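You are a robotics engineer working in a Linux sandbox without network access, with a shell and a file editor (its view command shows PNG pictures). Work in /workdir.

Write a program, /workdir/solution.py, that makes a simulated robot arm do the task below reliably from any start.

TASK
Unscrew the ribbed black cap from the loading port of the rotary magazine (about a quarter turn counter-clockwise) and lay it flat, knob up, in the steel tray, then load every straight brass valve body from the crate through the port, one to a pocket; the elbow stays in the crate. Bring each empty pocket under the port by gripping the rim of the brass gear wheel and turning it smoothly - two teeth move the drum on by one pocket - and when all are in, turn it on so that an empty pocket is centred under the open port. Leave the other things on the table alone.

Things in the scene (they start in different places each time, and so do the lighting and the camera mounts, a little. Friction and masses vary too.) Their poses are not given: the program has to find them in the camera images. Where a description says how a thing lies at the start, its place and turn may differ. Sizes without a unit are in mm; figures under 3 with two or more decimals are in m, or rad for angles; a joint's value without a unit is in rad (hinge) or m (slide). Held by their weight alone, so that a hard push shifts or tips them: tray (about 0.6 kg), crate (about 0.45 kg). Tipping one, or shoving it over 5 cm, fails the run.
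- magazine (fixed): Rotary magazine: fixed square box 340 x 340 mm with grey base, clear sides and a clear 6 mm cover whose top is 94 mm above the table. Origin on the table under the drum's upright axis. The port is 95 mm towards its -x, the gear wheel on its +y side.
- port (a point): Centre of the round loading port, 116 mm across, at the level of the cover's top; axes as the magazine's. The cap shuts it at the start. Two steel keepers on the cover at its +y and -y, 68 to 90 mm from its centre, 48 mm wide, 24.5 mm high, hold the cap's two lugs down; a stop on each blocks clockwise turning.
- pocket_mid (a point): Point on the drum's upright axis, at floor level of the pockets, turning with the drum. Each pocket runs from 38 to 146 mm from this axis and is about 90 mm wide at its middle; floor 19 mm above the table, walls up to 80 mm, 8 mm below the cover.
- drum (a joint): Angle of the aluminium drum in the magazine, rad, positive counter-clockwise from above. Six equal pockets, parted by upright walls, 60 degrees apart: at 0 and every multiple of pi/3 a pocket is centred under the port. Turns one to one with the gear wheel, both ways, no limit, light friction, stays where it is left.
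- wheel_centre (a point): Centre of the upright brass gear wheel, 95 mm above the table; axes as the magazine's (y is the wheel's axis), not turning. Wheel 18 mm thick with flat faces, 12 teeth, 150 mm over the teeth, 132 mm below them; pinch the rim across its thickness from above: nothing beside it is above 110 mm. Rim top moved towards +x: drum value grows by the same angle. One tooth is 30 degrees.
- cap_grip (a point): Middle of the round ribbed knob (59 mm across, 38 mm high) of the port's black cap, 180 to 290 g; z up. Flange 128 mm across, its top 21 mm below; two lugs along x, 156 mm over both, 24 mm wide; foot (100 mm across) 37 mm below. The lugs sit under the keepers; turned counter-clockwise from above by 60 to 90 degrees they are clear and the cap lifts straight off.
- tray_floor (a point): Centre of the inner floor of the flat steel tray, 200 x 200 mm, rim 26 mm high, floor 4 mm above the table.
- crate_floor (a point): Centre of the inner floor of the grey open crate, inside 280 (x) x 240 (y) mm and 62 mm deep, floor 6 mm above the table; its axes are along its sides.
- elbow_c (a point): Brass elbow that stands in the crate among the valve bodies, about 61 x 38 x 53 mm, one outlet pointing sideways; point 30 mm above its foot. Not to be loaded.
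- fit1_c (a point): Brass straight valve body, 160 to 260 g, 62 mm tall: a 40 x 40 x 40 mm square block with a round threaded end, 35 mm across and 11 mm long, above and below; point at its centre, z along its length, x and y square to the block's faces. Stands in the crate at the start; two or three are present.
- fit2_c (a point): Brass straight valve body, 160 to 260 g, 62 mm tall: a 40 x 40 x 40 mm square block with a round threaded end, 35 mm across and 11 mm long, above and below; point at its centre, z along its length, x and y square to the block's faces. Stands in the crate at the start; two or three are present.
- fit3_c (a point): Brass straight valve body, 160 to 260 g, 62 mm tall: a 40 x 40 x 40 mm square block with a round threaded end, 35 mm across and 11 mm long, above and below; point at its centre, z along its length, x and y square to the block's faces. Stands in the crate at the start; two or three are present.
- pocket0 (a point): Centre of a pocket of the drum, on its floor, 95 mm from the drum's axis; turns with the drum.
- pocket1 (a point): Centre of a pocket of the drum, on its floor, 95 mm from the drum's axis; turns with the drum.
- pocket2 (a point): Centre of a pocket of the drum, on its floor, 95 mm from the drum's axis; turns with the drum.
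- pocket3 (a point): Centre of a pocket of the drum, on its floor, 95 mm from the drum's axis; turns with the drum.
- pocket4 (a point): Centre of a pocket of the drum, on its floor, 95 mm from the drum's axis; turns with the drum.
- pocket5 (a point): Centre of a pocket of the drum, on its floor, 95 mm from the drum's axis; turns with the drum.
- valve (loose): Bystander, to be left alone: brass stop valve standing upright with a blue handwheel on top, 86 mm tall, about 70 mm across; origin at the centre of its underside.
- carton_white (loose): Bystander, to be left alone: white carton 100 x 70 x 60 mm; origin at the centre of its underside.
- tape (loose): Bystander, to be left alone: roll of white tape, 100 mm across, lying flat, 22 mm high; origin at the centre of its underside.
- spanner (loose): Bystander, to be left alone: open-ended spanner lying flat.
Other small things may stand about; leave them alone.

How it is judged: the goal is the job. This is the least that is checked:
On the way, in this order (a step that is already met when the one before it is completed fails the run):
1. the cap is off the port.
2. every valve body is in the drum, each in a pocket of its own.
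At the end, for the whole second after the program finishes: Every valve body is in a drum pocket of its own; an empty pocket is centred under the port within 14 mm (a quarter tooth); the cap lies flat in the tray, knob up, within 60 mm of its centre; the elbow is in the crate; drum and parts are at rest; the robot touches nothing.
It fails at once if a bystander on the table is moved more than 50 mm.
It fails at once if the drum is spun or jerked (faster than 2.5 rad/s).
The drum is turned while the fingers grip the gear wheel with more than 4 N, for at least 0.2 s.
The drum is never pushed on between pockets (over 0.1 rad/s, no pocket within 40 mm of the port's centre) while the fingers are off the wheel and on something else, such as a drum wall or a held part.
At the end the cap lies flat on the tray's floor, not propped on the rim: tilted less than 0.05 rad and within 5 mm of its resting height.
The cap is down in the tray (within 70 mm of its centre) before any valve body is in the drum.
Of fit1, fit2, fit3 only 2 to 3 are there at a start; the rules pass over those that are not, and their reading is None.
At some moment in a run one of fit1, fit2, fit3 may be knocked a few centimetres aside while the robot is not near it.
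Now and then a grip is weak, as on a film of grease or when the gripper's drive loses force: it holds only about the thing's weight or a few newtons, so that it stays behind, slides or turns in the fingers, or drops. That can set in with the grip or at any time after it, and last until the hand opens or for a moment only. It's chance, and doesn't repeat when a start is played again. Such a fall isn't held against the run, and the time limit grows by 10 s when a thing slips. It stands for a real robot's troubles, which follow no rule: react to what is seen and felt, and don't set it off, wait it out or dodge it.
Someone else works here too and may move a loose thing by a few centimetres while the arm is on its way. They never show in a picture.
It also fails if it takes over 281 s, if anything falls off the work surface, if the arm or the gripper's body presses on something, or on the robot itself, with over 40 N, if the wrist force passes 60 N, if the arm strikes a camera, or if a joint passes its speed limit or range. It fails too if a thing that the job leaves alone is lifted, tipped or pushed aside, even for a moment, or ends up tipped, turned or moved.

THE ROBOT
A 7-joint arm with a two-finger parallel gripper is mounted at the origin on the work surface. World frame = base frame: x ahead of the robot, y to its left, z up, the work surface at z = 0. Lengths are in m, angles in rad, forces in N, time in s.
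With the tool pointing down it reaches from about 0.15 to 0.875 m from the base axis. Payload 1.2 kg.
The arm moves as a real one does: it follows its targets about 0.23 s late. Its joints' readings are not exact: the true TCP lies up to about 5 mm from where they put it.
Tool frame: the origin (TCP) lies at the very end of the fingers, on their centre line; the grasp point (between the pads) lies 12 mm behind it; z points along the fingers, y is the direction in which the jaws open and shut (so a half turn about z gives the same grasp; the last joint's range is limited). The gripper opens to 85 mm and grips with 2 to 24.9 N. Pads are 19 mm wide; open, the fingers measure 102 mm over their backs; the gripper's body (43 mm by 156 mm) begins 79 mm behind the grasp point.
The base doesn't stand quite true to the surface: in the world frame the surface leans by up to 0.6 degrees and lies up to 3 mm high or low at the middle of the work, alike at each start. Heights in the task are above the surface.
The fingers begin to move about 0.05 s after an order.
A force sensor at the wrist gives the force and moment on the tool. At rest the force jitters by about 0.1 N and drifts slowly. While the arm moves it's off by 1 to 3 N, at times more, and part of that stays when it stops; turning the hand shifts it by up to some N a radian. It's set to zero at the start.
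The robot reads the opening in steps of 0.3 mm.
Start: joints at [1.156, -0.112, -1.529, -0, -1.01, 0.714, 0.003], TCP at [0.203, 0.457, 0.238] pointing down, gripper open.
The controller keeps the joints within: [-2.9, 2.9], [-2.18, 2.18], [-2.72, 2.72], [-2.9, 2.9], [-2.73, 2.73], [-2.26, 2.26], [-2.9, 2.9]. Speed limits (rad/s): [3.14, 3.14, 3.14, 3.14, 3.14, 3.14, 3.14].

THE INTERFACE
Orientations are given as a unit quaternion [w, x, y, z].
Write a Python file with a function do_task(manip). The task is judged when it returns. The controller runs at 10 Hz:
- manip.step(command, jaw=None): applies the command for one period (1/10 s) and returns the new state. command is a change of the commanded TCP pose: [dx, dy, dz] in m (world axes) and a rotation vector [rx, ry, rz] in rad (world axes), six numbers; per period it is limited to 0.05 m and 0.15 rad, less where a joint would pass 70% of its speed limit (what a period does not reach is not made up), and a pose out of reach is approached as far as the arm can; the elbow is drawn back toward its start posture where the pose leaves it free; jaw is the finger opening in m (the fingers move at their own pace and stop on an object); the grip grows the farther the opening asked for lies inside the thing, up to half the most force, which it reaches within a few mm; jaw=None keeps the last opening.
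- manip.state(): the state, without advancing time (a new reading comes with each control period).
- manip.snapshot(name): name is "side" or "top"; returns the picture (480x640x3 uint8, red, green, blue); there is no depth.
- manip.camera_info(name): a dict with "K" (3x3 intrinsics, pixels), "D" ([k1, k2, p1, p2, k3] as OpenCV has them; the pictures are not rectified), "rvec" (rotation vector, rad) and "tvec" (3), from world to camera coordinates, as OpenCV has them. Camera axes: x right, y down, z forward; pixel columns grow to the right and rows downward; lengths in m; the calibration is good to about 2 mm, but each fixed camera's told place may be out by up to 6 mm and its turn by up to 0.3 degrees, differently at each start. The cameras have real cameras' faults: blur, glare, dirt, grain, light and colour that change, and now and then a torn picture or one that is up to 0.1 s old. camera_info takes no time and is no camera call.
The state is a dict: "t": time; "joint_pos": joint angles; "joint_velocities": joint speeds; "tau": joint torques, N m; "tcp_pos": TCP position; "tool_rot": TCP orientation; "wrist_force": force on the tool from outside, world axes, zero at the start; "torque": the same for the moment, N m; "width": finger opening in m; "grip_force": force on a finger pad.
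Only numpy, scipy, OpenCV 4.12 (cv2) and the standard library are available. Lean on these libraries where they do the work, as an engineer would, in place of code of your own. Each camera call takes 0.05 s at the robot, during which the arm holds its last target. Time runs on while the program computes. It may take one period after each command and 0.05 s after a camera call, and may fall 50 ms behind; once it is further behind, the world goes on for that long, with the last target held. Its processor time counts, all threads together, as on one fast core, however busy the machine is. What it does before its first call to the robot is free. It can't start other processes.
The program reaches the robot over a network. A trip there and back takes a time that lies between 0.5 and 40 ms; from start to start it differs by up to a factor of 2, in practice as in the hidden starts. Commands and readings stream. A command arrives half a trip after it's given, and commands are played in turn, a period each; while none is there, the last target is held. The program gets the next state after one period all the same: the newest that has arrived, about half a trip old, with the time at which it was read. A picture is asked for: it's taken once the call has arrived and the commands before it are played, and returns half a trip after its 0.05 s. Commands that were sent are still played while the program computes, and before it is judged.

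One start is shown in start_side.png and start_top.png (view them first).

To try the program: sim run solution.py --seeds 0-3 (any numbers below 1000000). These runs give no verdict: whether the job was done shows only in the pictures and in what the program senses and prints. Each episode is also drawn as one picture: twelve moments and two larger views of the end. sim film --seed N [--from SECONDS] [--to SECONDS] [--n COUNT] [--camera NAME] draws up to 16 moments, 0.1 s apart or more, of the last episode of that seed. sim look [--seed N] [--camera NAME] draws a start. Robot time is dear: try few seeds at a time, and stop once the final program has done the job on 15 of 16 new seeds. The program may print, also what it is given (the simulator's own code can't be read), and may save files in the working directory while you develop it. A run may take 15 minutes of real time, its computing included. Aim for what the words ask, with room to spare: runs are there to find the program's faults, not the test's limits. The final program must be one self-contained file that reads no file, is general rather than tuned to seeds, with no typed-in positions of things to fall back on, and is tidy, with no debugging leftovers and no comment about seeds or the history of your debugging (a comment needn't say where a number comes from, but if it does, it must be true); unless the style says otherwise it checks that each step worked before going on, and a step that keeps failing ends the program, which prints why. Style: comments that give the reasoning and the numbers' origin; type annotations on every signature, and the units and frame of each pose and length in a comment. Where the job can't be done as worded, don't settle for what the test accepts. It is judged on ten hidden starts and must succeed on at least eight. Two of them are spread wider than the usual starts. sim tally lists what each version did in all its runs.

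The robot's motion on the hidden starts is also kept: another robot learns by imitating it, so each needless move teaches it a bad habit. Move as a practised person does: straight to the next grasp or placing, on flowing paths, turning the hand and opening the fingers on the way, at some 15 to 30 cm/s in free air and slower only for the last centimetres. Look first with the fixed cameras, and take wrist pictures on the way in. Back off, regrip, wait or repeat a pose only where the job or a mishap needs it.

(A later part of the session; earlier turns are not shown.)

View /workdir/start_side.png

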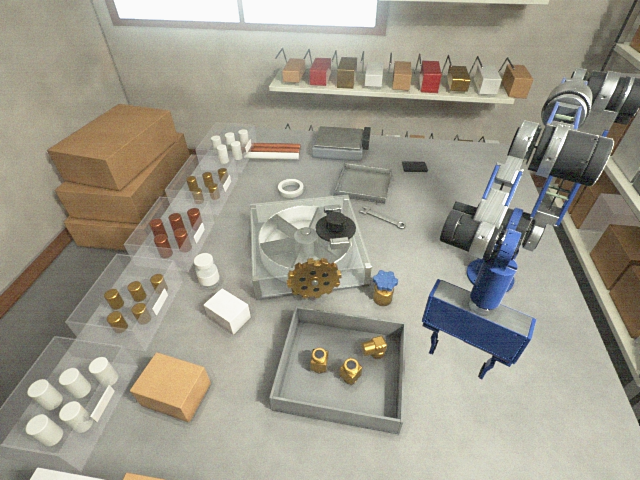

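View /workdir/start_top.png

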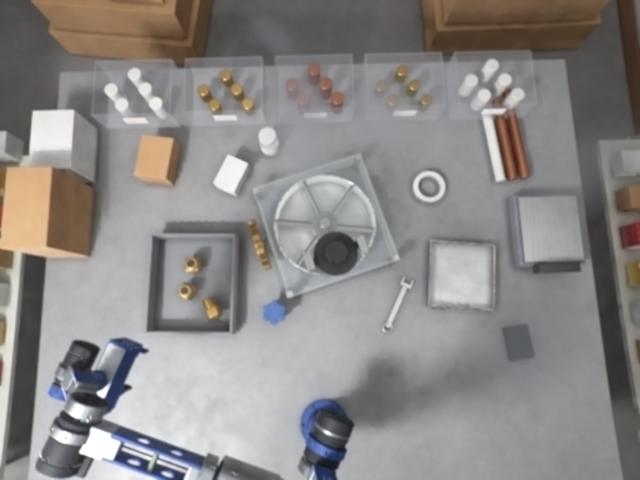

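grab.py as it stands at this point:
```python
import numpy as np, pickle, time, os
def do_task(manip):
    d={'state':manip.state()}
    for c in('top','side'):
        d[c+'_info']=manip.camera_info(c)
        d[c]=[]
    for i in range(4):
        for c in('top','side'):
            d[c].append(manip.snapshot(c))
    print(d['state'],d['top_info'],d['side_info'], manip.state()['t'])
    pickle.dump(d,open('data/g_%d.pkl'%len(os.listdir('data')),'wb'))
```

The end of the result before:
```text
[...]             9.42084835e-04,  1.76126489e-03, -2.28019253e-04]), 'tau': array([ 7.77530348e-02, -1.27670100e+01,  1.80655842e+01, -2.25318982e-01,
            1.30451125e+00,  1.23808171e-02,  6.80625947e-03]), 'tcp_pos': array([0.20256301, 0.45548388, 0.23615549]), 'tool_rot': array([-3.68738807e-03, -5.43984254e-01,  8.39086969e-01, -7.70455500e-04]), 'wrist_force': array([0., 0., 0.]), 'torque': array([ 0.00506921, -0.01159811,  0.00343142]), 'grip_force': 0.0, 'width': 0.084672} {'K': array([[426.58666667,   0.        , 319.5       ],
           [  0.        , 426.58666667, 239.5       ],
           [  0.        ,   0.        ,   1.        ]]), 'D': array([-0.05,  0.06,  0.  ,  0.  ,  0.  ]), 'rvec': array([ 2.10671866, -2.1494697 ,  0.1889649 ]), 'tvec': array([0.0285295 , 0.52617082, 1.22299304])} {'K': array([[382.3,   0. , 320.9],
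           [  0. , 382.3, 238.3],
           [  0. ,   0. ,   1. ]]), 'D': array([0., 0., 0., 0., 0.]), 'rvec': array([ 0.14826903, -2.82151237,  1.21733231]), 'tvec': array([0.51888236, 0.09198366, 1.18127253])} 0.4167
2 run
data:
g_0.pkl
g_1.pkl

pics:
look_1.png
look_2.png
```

```bash
cd /workdir; sed -i 's/^    print.*$//' grab.py; time sim run grab.py --seeds 2-15 | grep -c ran; ls -l data; cat > mont.py <<'E'
import pickle,cv2,numpy as np
for c in('top','side'):
  for b in range(0,16,4):
    ims=[pickle.load(open(f'data/g_{i}.pkl','rb'))[c][0][...,::-1] for i in range(b,b+4)]
    cv2.imwrite(f'pics/m_{c}_{b}.png',np.vstack([np.hstack(ims[:2]),np.hstack(ims[2:])]))
E
python3 mont.py
```

```text
14
total 115264
-rw-r--r-- 1 agent agent 7374615 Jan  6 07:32 g_0.pkl
-rw-r--r-- 1 agent agent 7374615 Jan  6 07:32 g_1.pkl
-rw-r--r-- 1 agent agent 7374615 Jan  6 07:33 g_10.pkl
-rw-r--r-- 1 agent agent 7374615 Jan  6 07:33 g_11.pkl
-rw-r--r-- 1 agent agent 7374615 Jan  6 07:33 g_12.pkl
-rw-r--r-- 1 agent agent 7374615 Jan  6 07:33 g_13.pkl
-rw-r--r-- 1 agent agent 7374615 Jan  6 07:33 g_14.pkl
-rw-r--r-- 1 agent agent 7374615 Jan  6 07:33 g_15.pkl
-rw-r--r-- 1 agent agent 7374615 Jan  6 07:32 g_2.pkl
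-rw-r--r-- 1 agent agent 7374615 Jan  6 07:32 g_3.pkl
-rw-r--r-- 1 agent agent 7374615 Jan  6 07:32 g_4.pkl
-rw-r--r-- 1 agent agent 7374615 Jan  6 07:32 g_5.pkl
-rw-r--r-- 1 agent agent 7374615 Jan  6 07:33 g_6.pkl
-rw-r--r-- 1 agent agent 7374615 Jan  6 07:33 g_7.pkl
-rw-r--r-- 1 agent agent 7374615 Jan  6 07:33 g_8.pkl
-rw-r--r-- 1 agent agent 7374615 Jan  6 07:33 g_9.pkl

real	1m16.616s
user	0m0.043s
sys	0m0.015s
```

View /workdir/pics/m_top_0.png

View /workdir/pics/m_top_4.png

View /workdir/pics/m_top_8.png

View /workdir/pics/m_top_12.png

View /workdir/pics/m_side_0.png

View /workdir/pics/m_side_4.png

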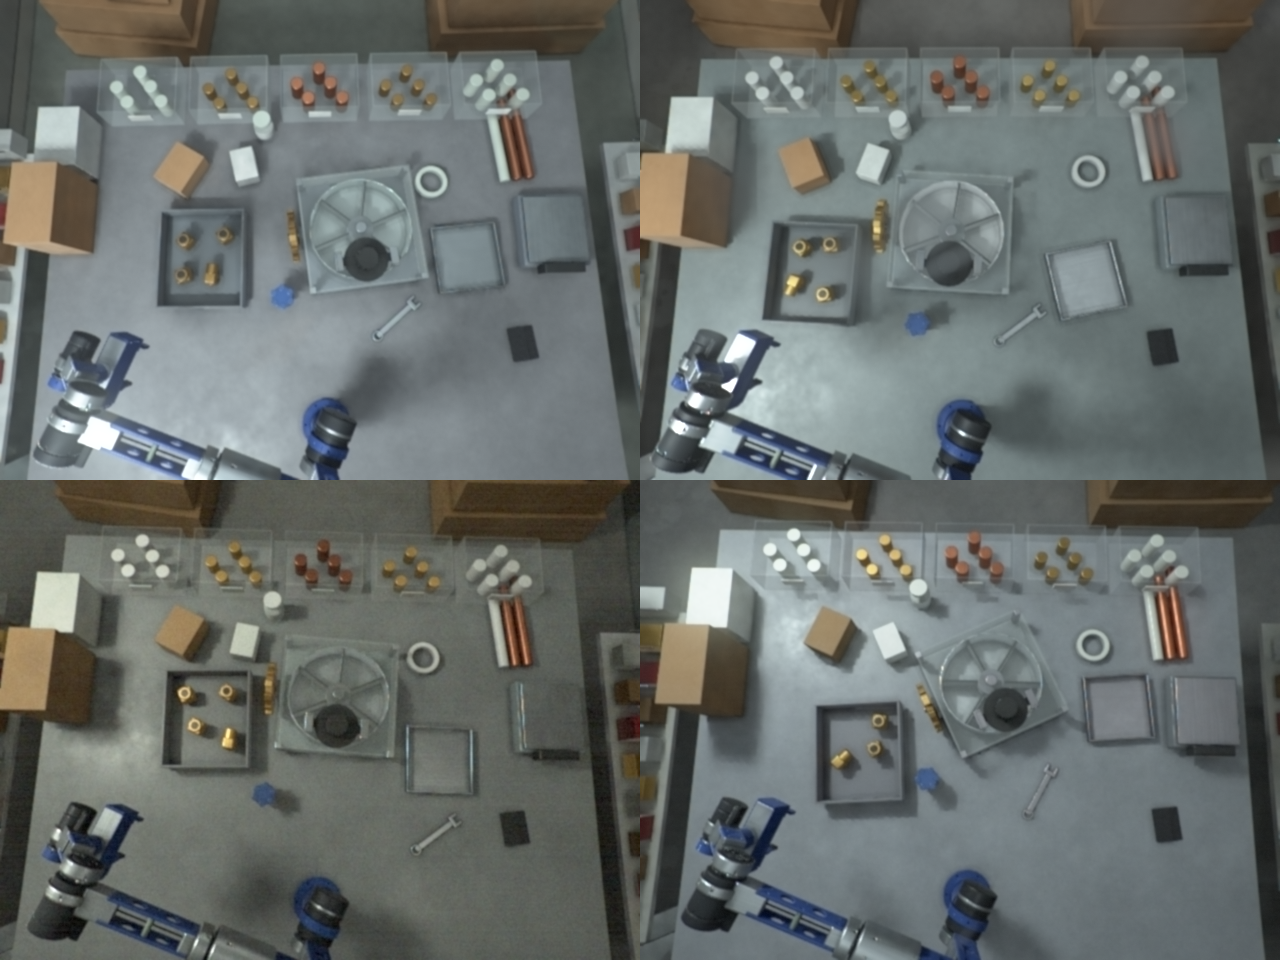

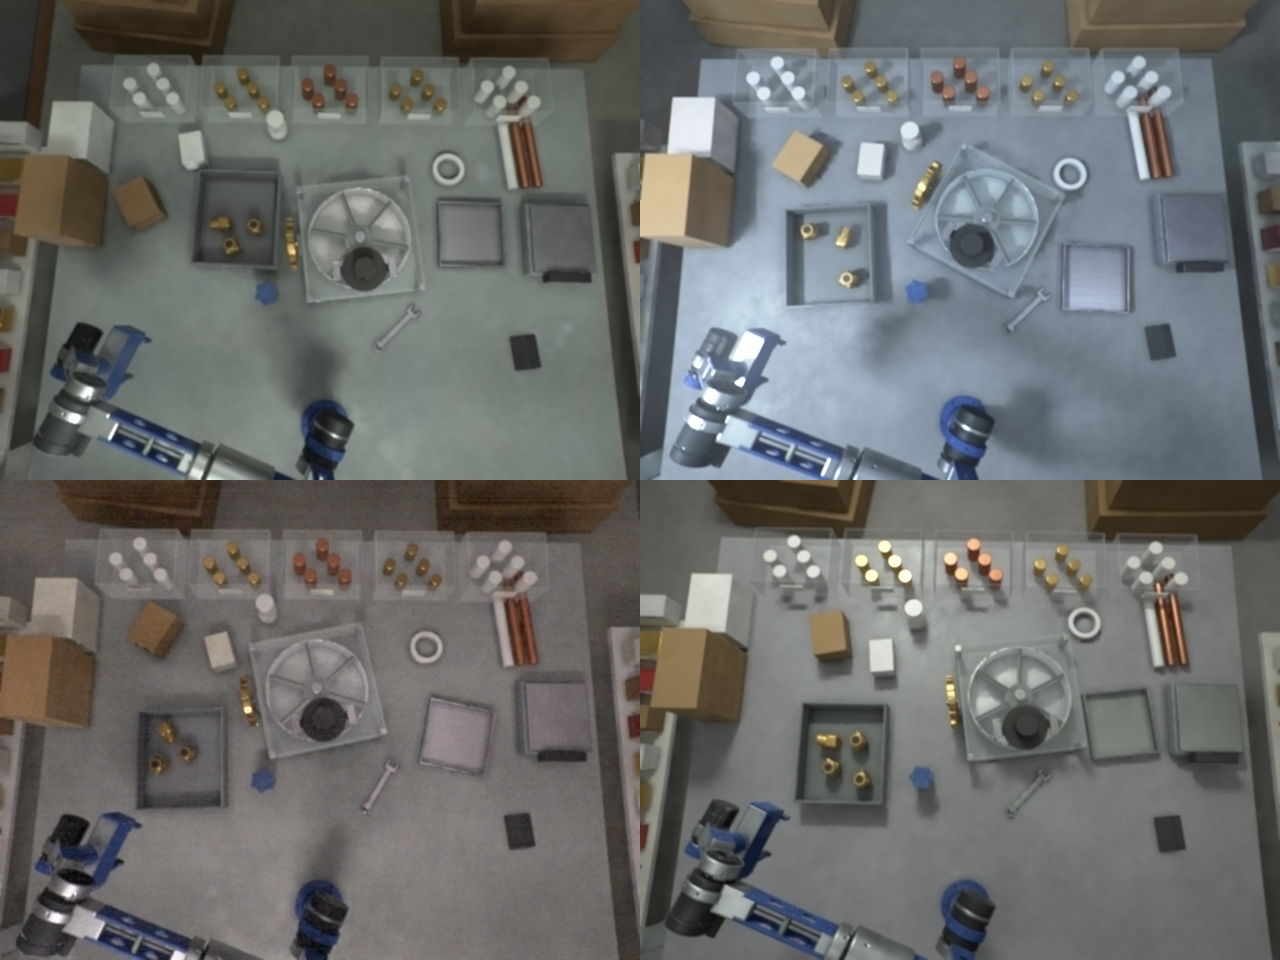

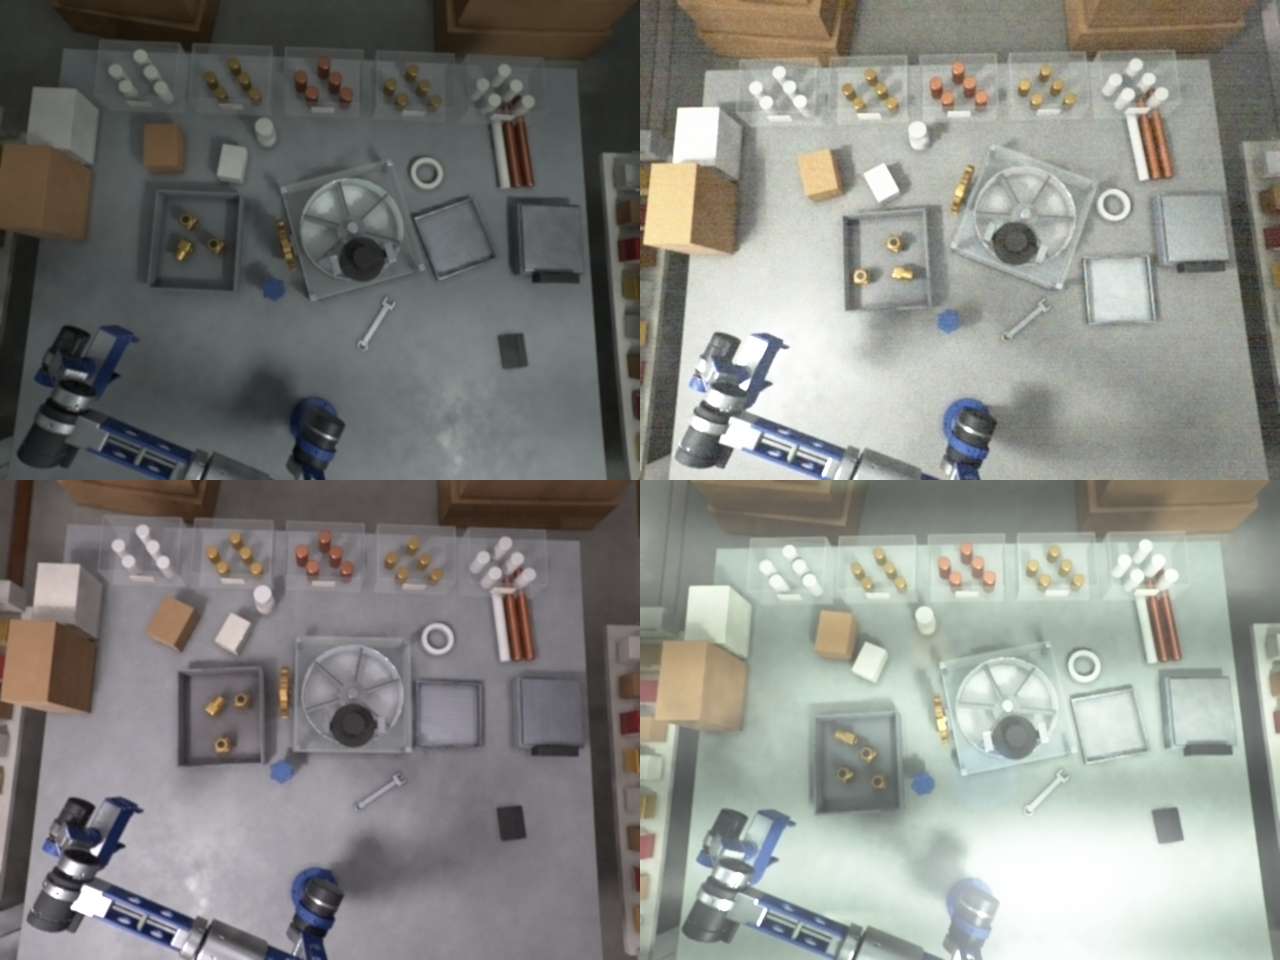

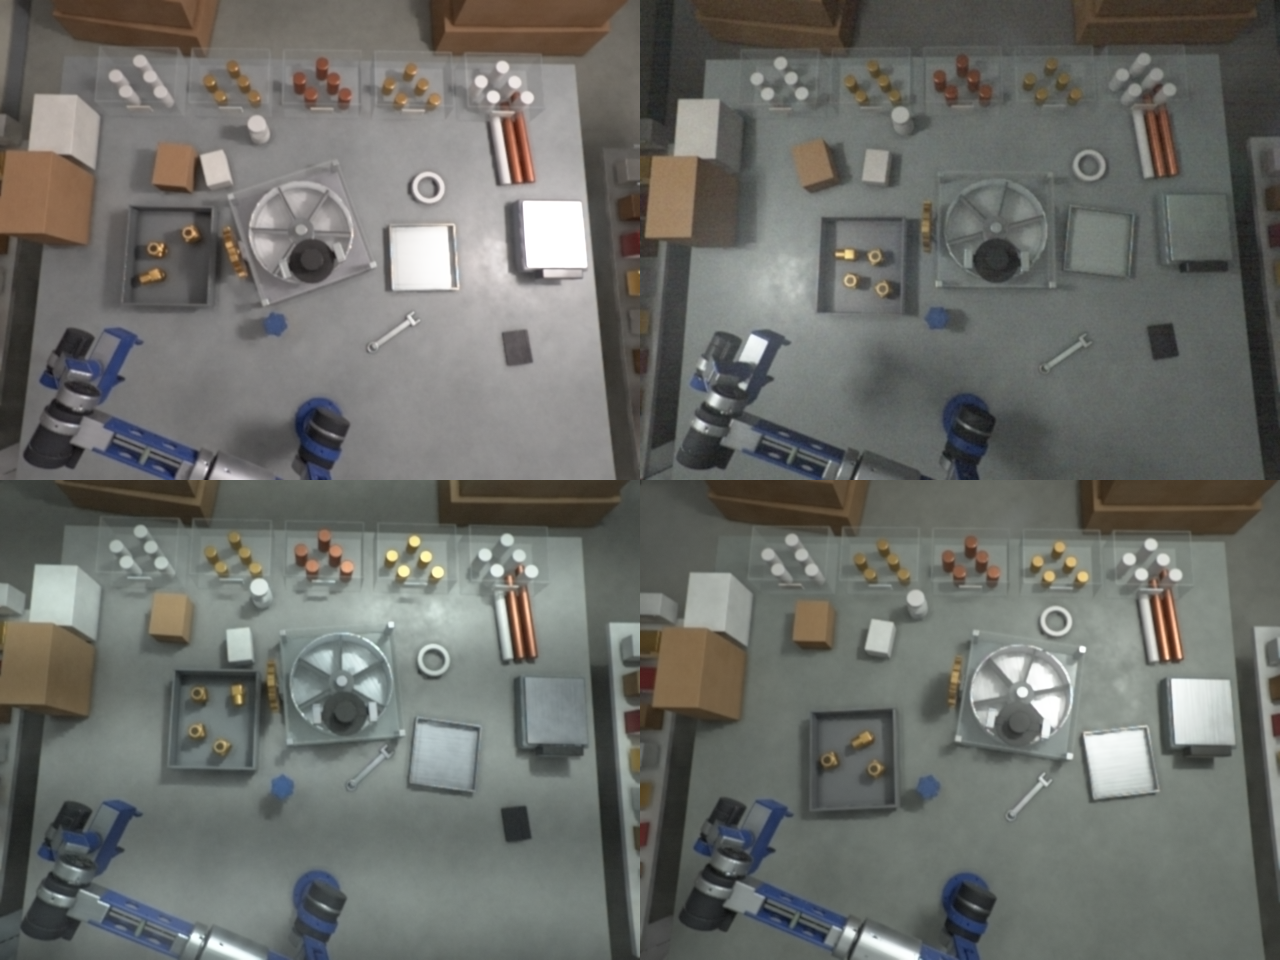

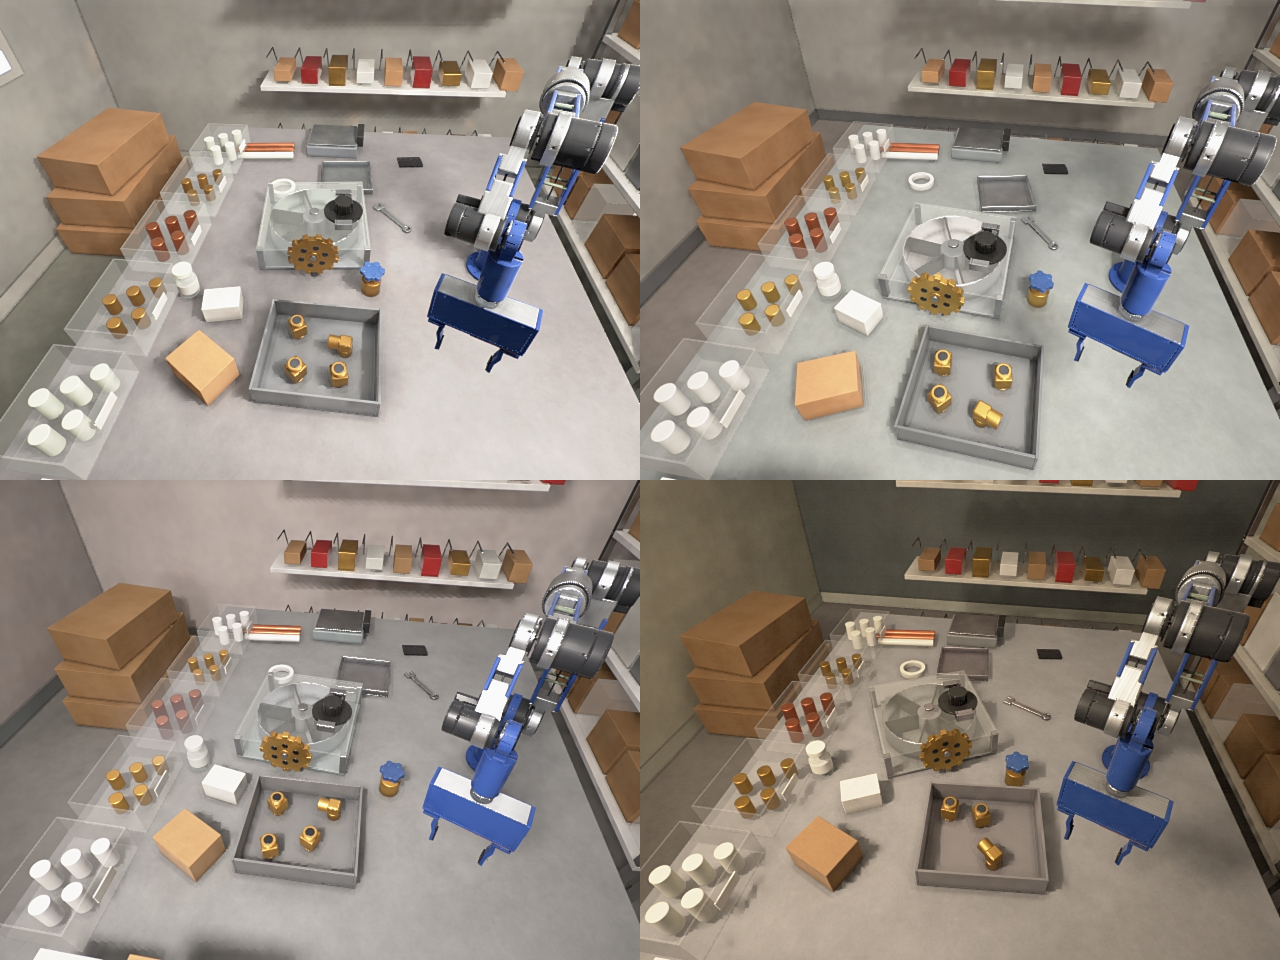

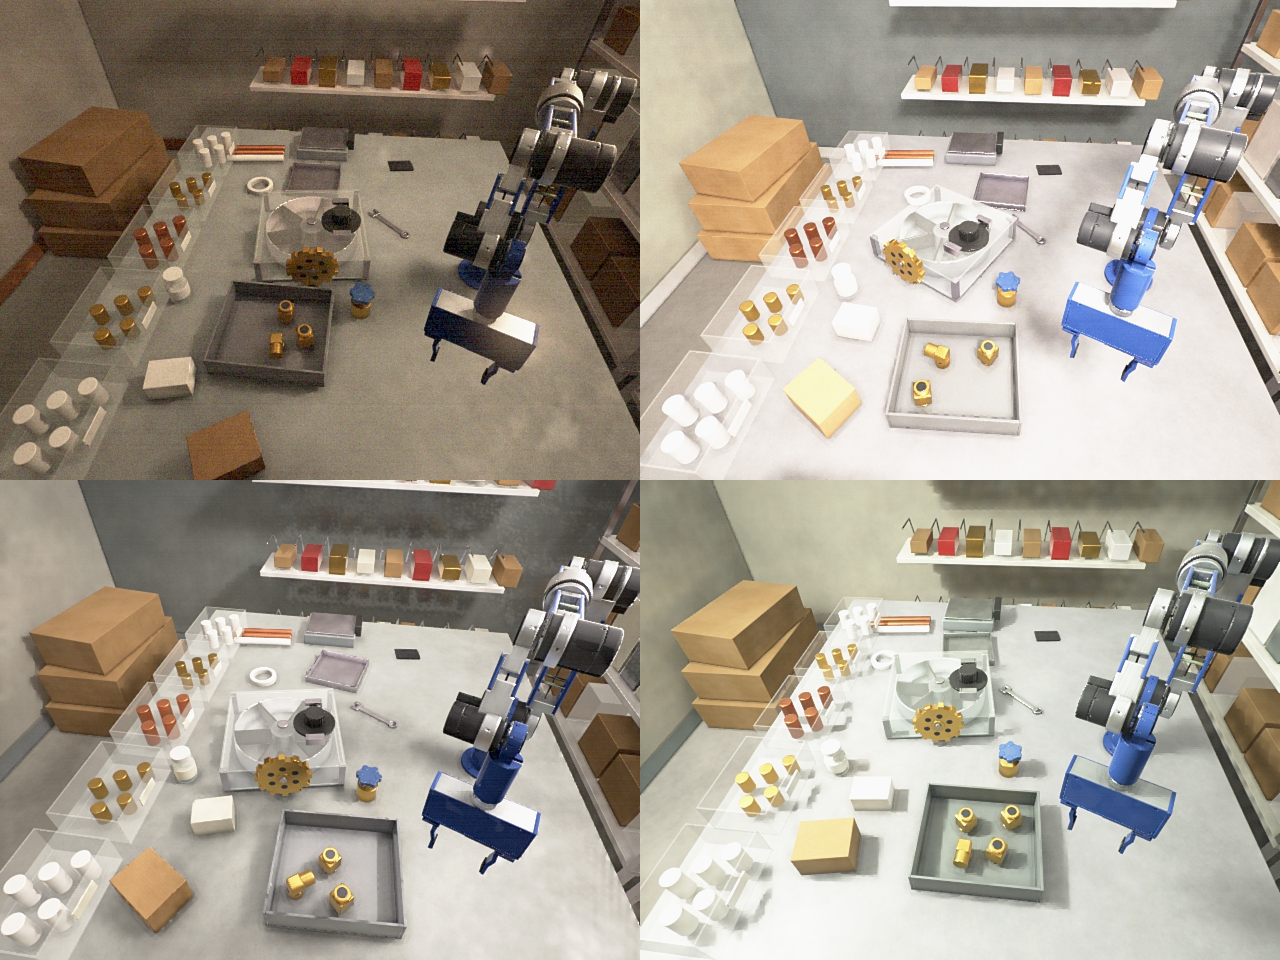

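```bash
cd /workdir; cat > zoom.py <<'E'
import pickle,cv2,numpy as np
def L(i): return pickle.load(open(f'data/g_{i}.pkl','rb'))
def z(i,c,x,y,w,h,s):
    im=np.mean(L(i)[c],0).astype(np.uint8)[...,::-1]
    return cv2.resize(im[y:y+h,x:x+w],None,fx=s,fy=s,interpolation=cv2.INTER_CUBIC)
cv2.imwrite('pics/z1.png',np.vstack([z(0,'top',150,150,370,180,4),z(12,'top',110,150,370,180,4)]))
cv2.imwrite('pics/z2.png',np.vstack([np.hstack([z(0,'side',245,160,150,130,5),z(0,'side',245,290,150,130,5)]),np.hstack([z(6,'side',210,190,150,130,5),z(6,'side',260,330,150,130,5)])]))
for i in (0,1,2):
  for c in('top','side'):
    inf=L(i)[c+'_info'];R=cv2.Rodrigues(inf['rvec'])[0];print(c,-R.T@inf['tvec'],R[2])
E
python3 zoom.py
```

View /workdir/pics/z1.png

View /workdir/pics/z2.png

```text
top [0.30221265 0.0195133  1.29679157] [ 0.17672838 -0.00122742 -0.9842589 ]
side [0.40564844 0.84913353 0.88742678] [ 0.09776066 -0.7218829  -0.68507513]
top [0.31984603 0.00889471 1.27586199] [ 0.16863728 -0.00495017 -0.98566575]
side [0.4061691  0.83477304 0.87304278] [ 0.10141509 -0.72621373 -0.67994749]
top [0.31360974 0.03648029 1.30213301] [ 0.17260431 -0.02566343 -0.98465686]
side [0.40179    0.85311245 0.90915175] [ 0.11455891 -0.71870072 -0.68581742]
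```

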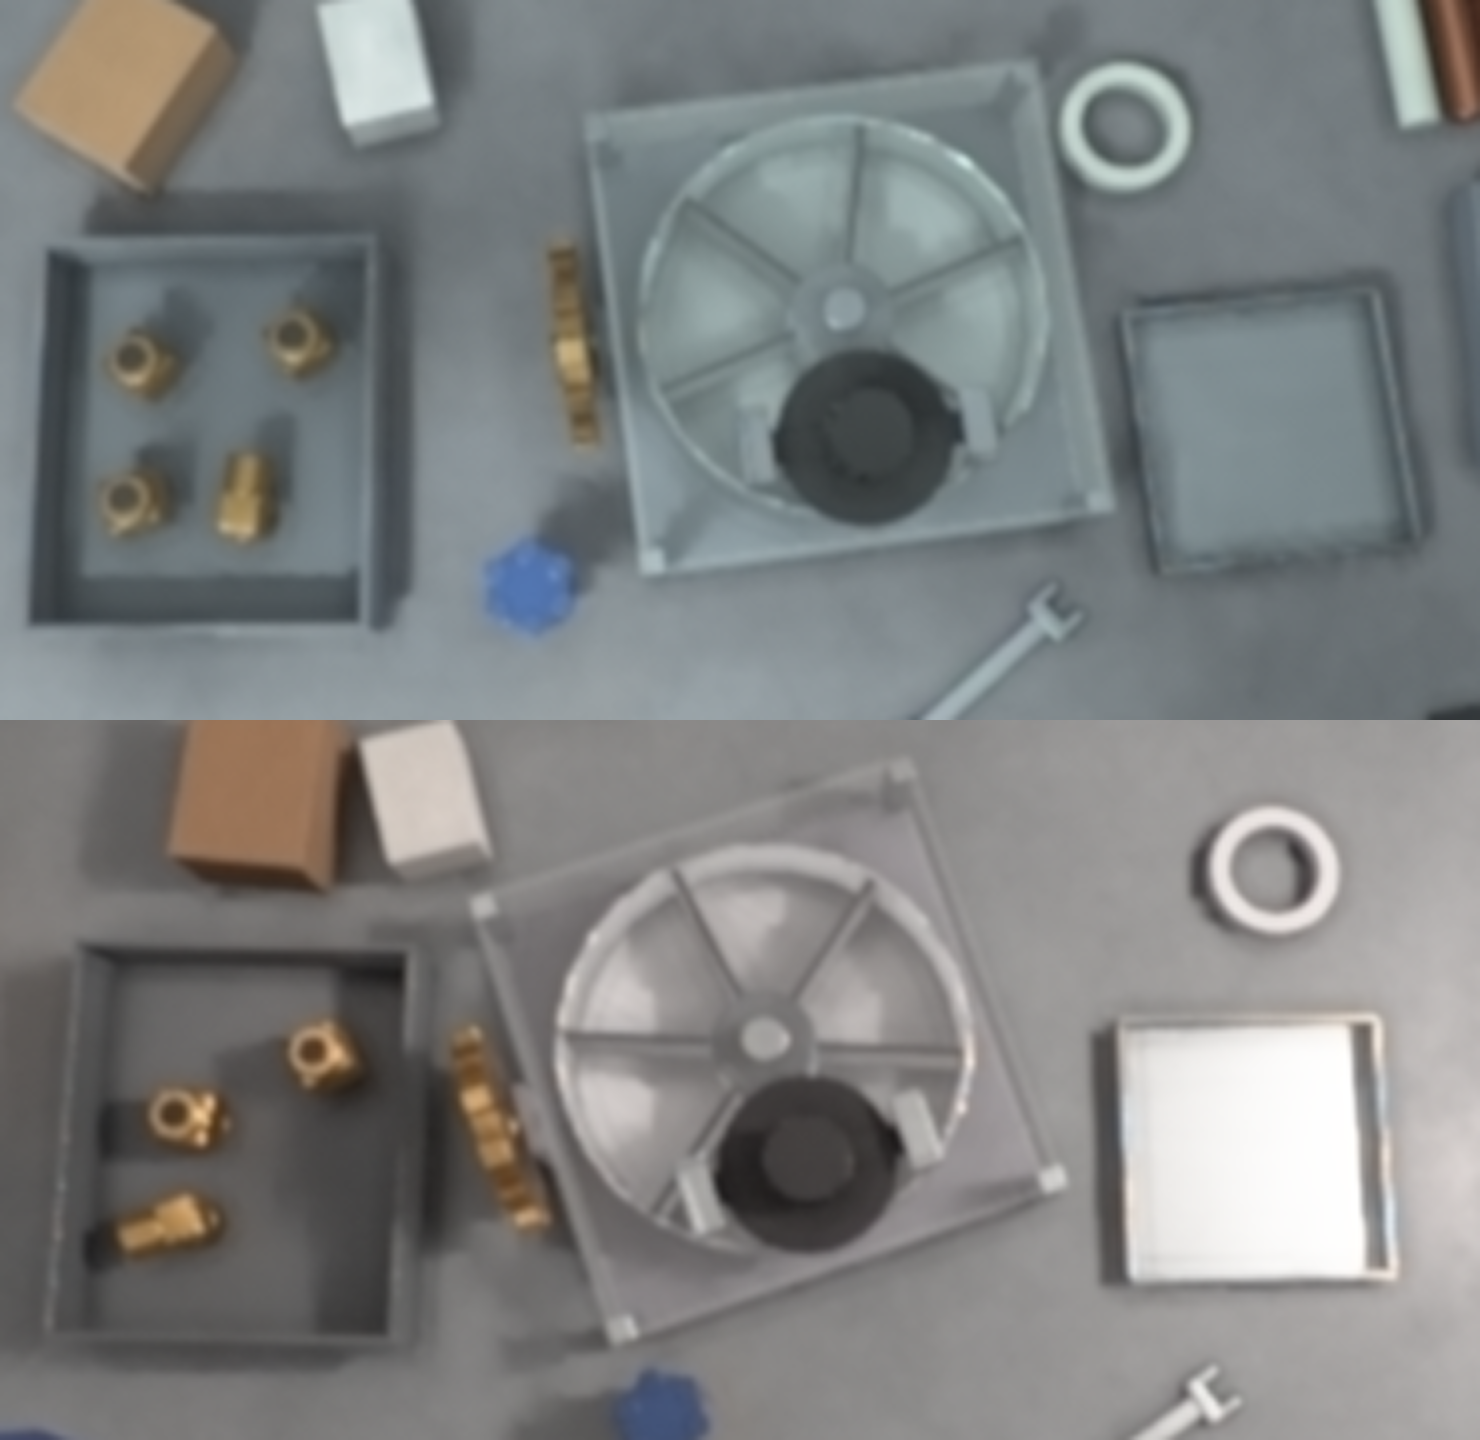

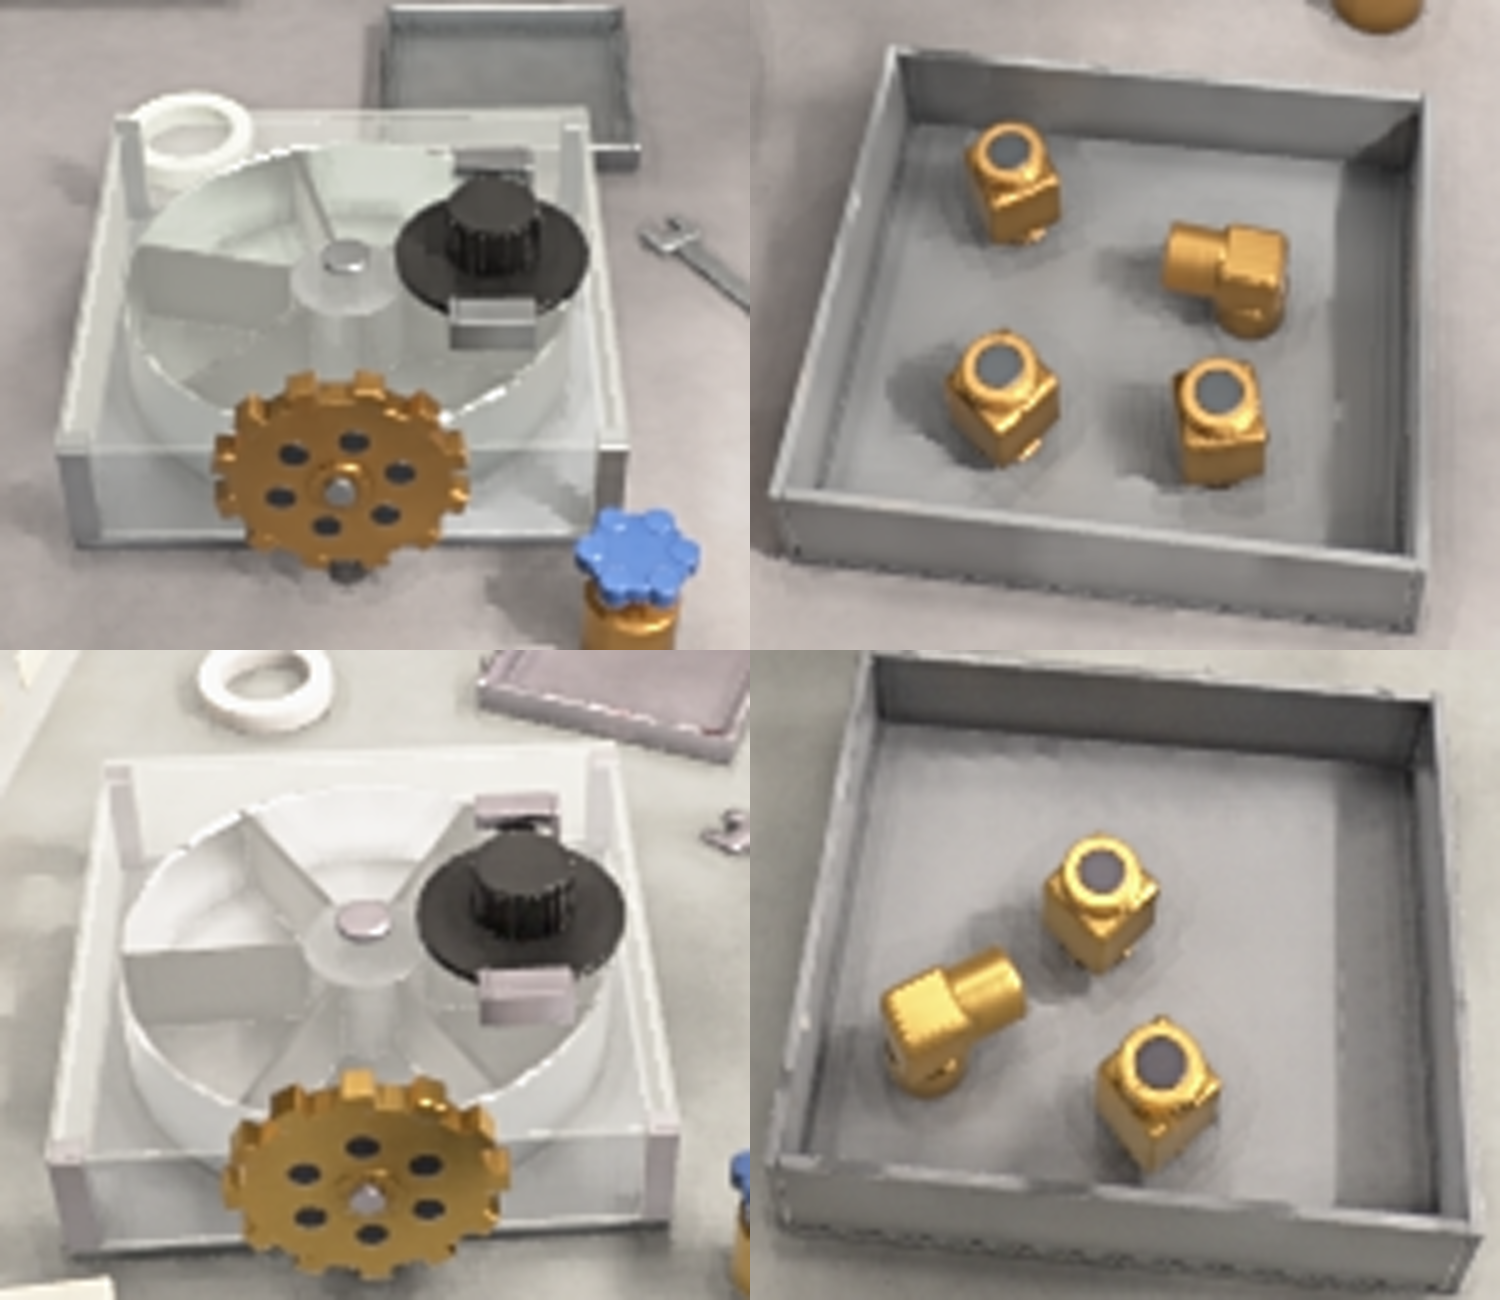

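```bash
cd /workdir; cat > lib0.py <<'E'
import pickle,cv2,numpy as np
def L(i): return pickle.load(open(f'data/g_{i}.pkl','rb'))
class V:
    def __init__(s,im,inf):
        s.im=im;s.K=inf['K'];s.D=inf['D'];s.R=cv2.Rodrigues(inf['rvec'])[0];s.t=inf['tvec'];s.c=-s.R.T@s.t
    def pr(s,P):
        q=np.asarray(P)@s.R.T+s.t;x=q[...,:2]/q[...,2:];r=(x*x).sum(-1,keepdims=True)
        x=x*(1+s.D[0]*r+s.D[1]*r*r);return x*[s.K[0,0],s.K[1,1]]+s.K[:2,2]
    def sample(s,P,im=None):
        u=s.pr(P).astype(np.float32);return cv2.remap(s.im if im is None else im,u[...,0],u[...,1],cv2.INTER_CUBIC)
    def ortho(s,z,x0,x1,y0,y1,res,im=None):
        X,Y=np.meshgrid(np.arange(x1,x0,-res),np.arange(y1,y0,-res),indexing='ij')
        return s.sample(np.stack([X,Y,X*0+z],-1),im)
def views(i,n=1):
    d=L(i);return [V(np.mean(d[c][:n],0).astype(np.uint8),d[c+'_info']) for c in('top','side')]
E
cat > t1.py <<'E'
from lib0 import *
rows=[]
for i in (0,5,4):
    rows.append(np.hstack([v.ortho(0.1,0.25,0.75,-0.25,0.3,0.001) for v in views(i,4)]))
cv2.imwrite('pics/z1.png',np.vstack(rows)[...,::-1])
# chroma maps
rows=[]
for i in (4,5,11,9,2,8):
  r=[]
  for v in views(i):
    im=v.im.astype(np.float32)
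    w=np.median(v.ortho(0,0.2,0.75,-0.5,0.5,0.01).reshape(-1,3),0);print(i,w)
    im=cv2.GaussianBlur(im,(0,0),0.7)/w
    ch=(np.minimum(im[...,0],im[...,1]*1.25)-im[...,2])/(im[...,0]+0.15)
    r.append(np.clip(ch*300,0,255).astype(np.uint8)[150:450,100:440])
  rows.append(np.hstack(r))
cv2.imwrite('pics/z2.png',np.hstack([np.vstack(rows[:3]),np.vstack(rows[3:])]))
im=np.mean(L(0)['side'],0).astype(np.uint8)[...,::-1]
im2=np.mean(L(0)['top'],0).astype(np.uint8)[...,::-1]
cv2.imwrite('pics/z3.png',np.hstack([cv2.resize(im[230:390,410:560],None,fx=5,fy=5,interpolation=cv2.INTER_CUBIC),cv2.resize(im2[310:470,20:170],None,fx=5,fy=5,interpolation=cv2.INTER_CUBIC)]))
E
python3 t1.py
```

View /workdir/pics/z1.png

View /workdir/pics/z2.png

View /workdir/pics/z3.png

```text
4 [113. 120. 115.]
4 [130. 116.  99.]
5 [125. 138. 151.]
5 [228. 221. 216.]
11 [186. 202. 191.]
11 [175. 170. 158.]
9 [170. 173. 166.]
9 [154. 146. 139.]
2 [101. 106.  98.]
2 [159. 154. 150.]
8 [91. 97. 97.]
8 [178. 179. 176.]
```

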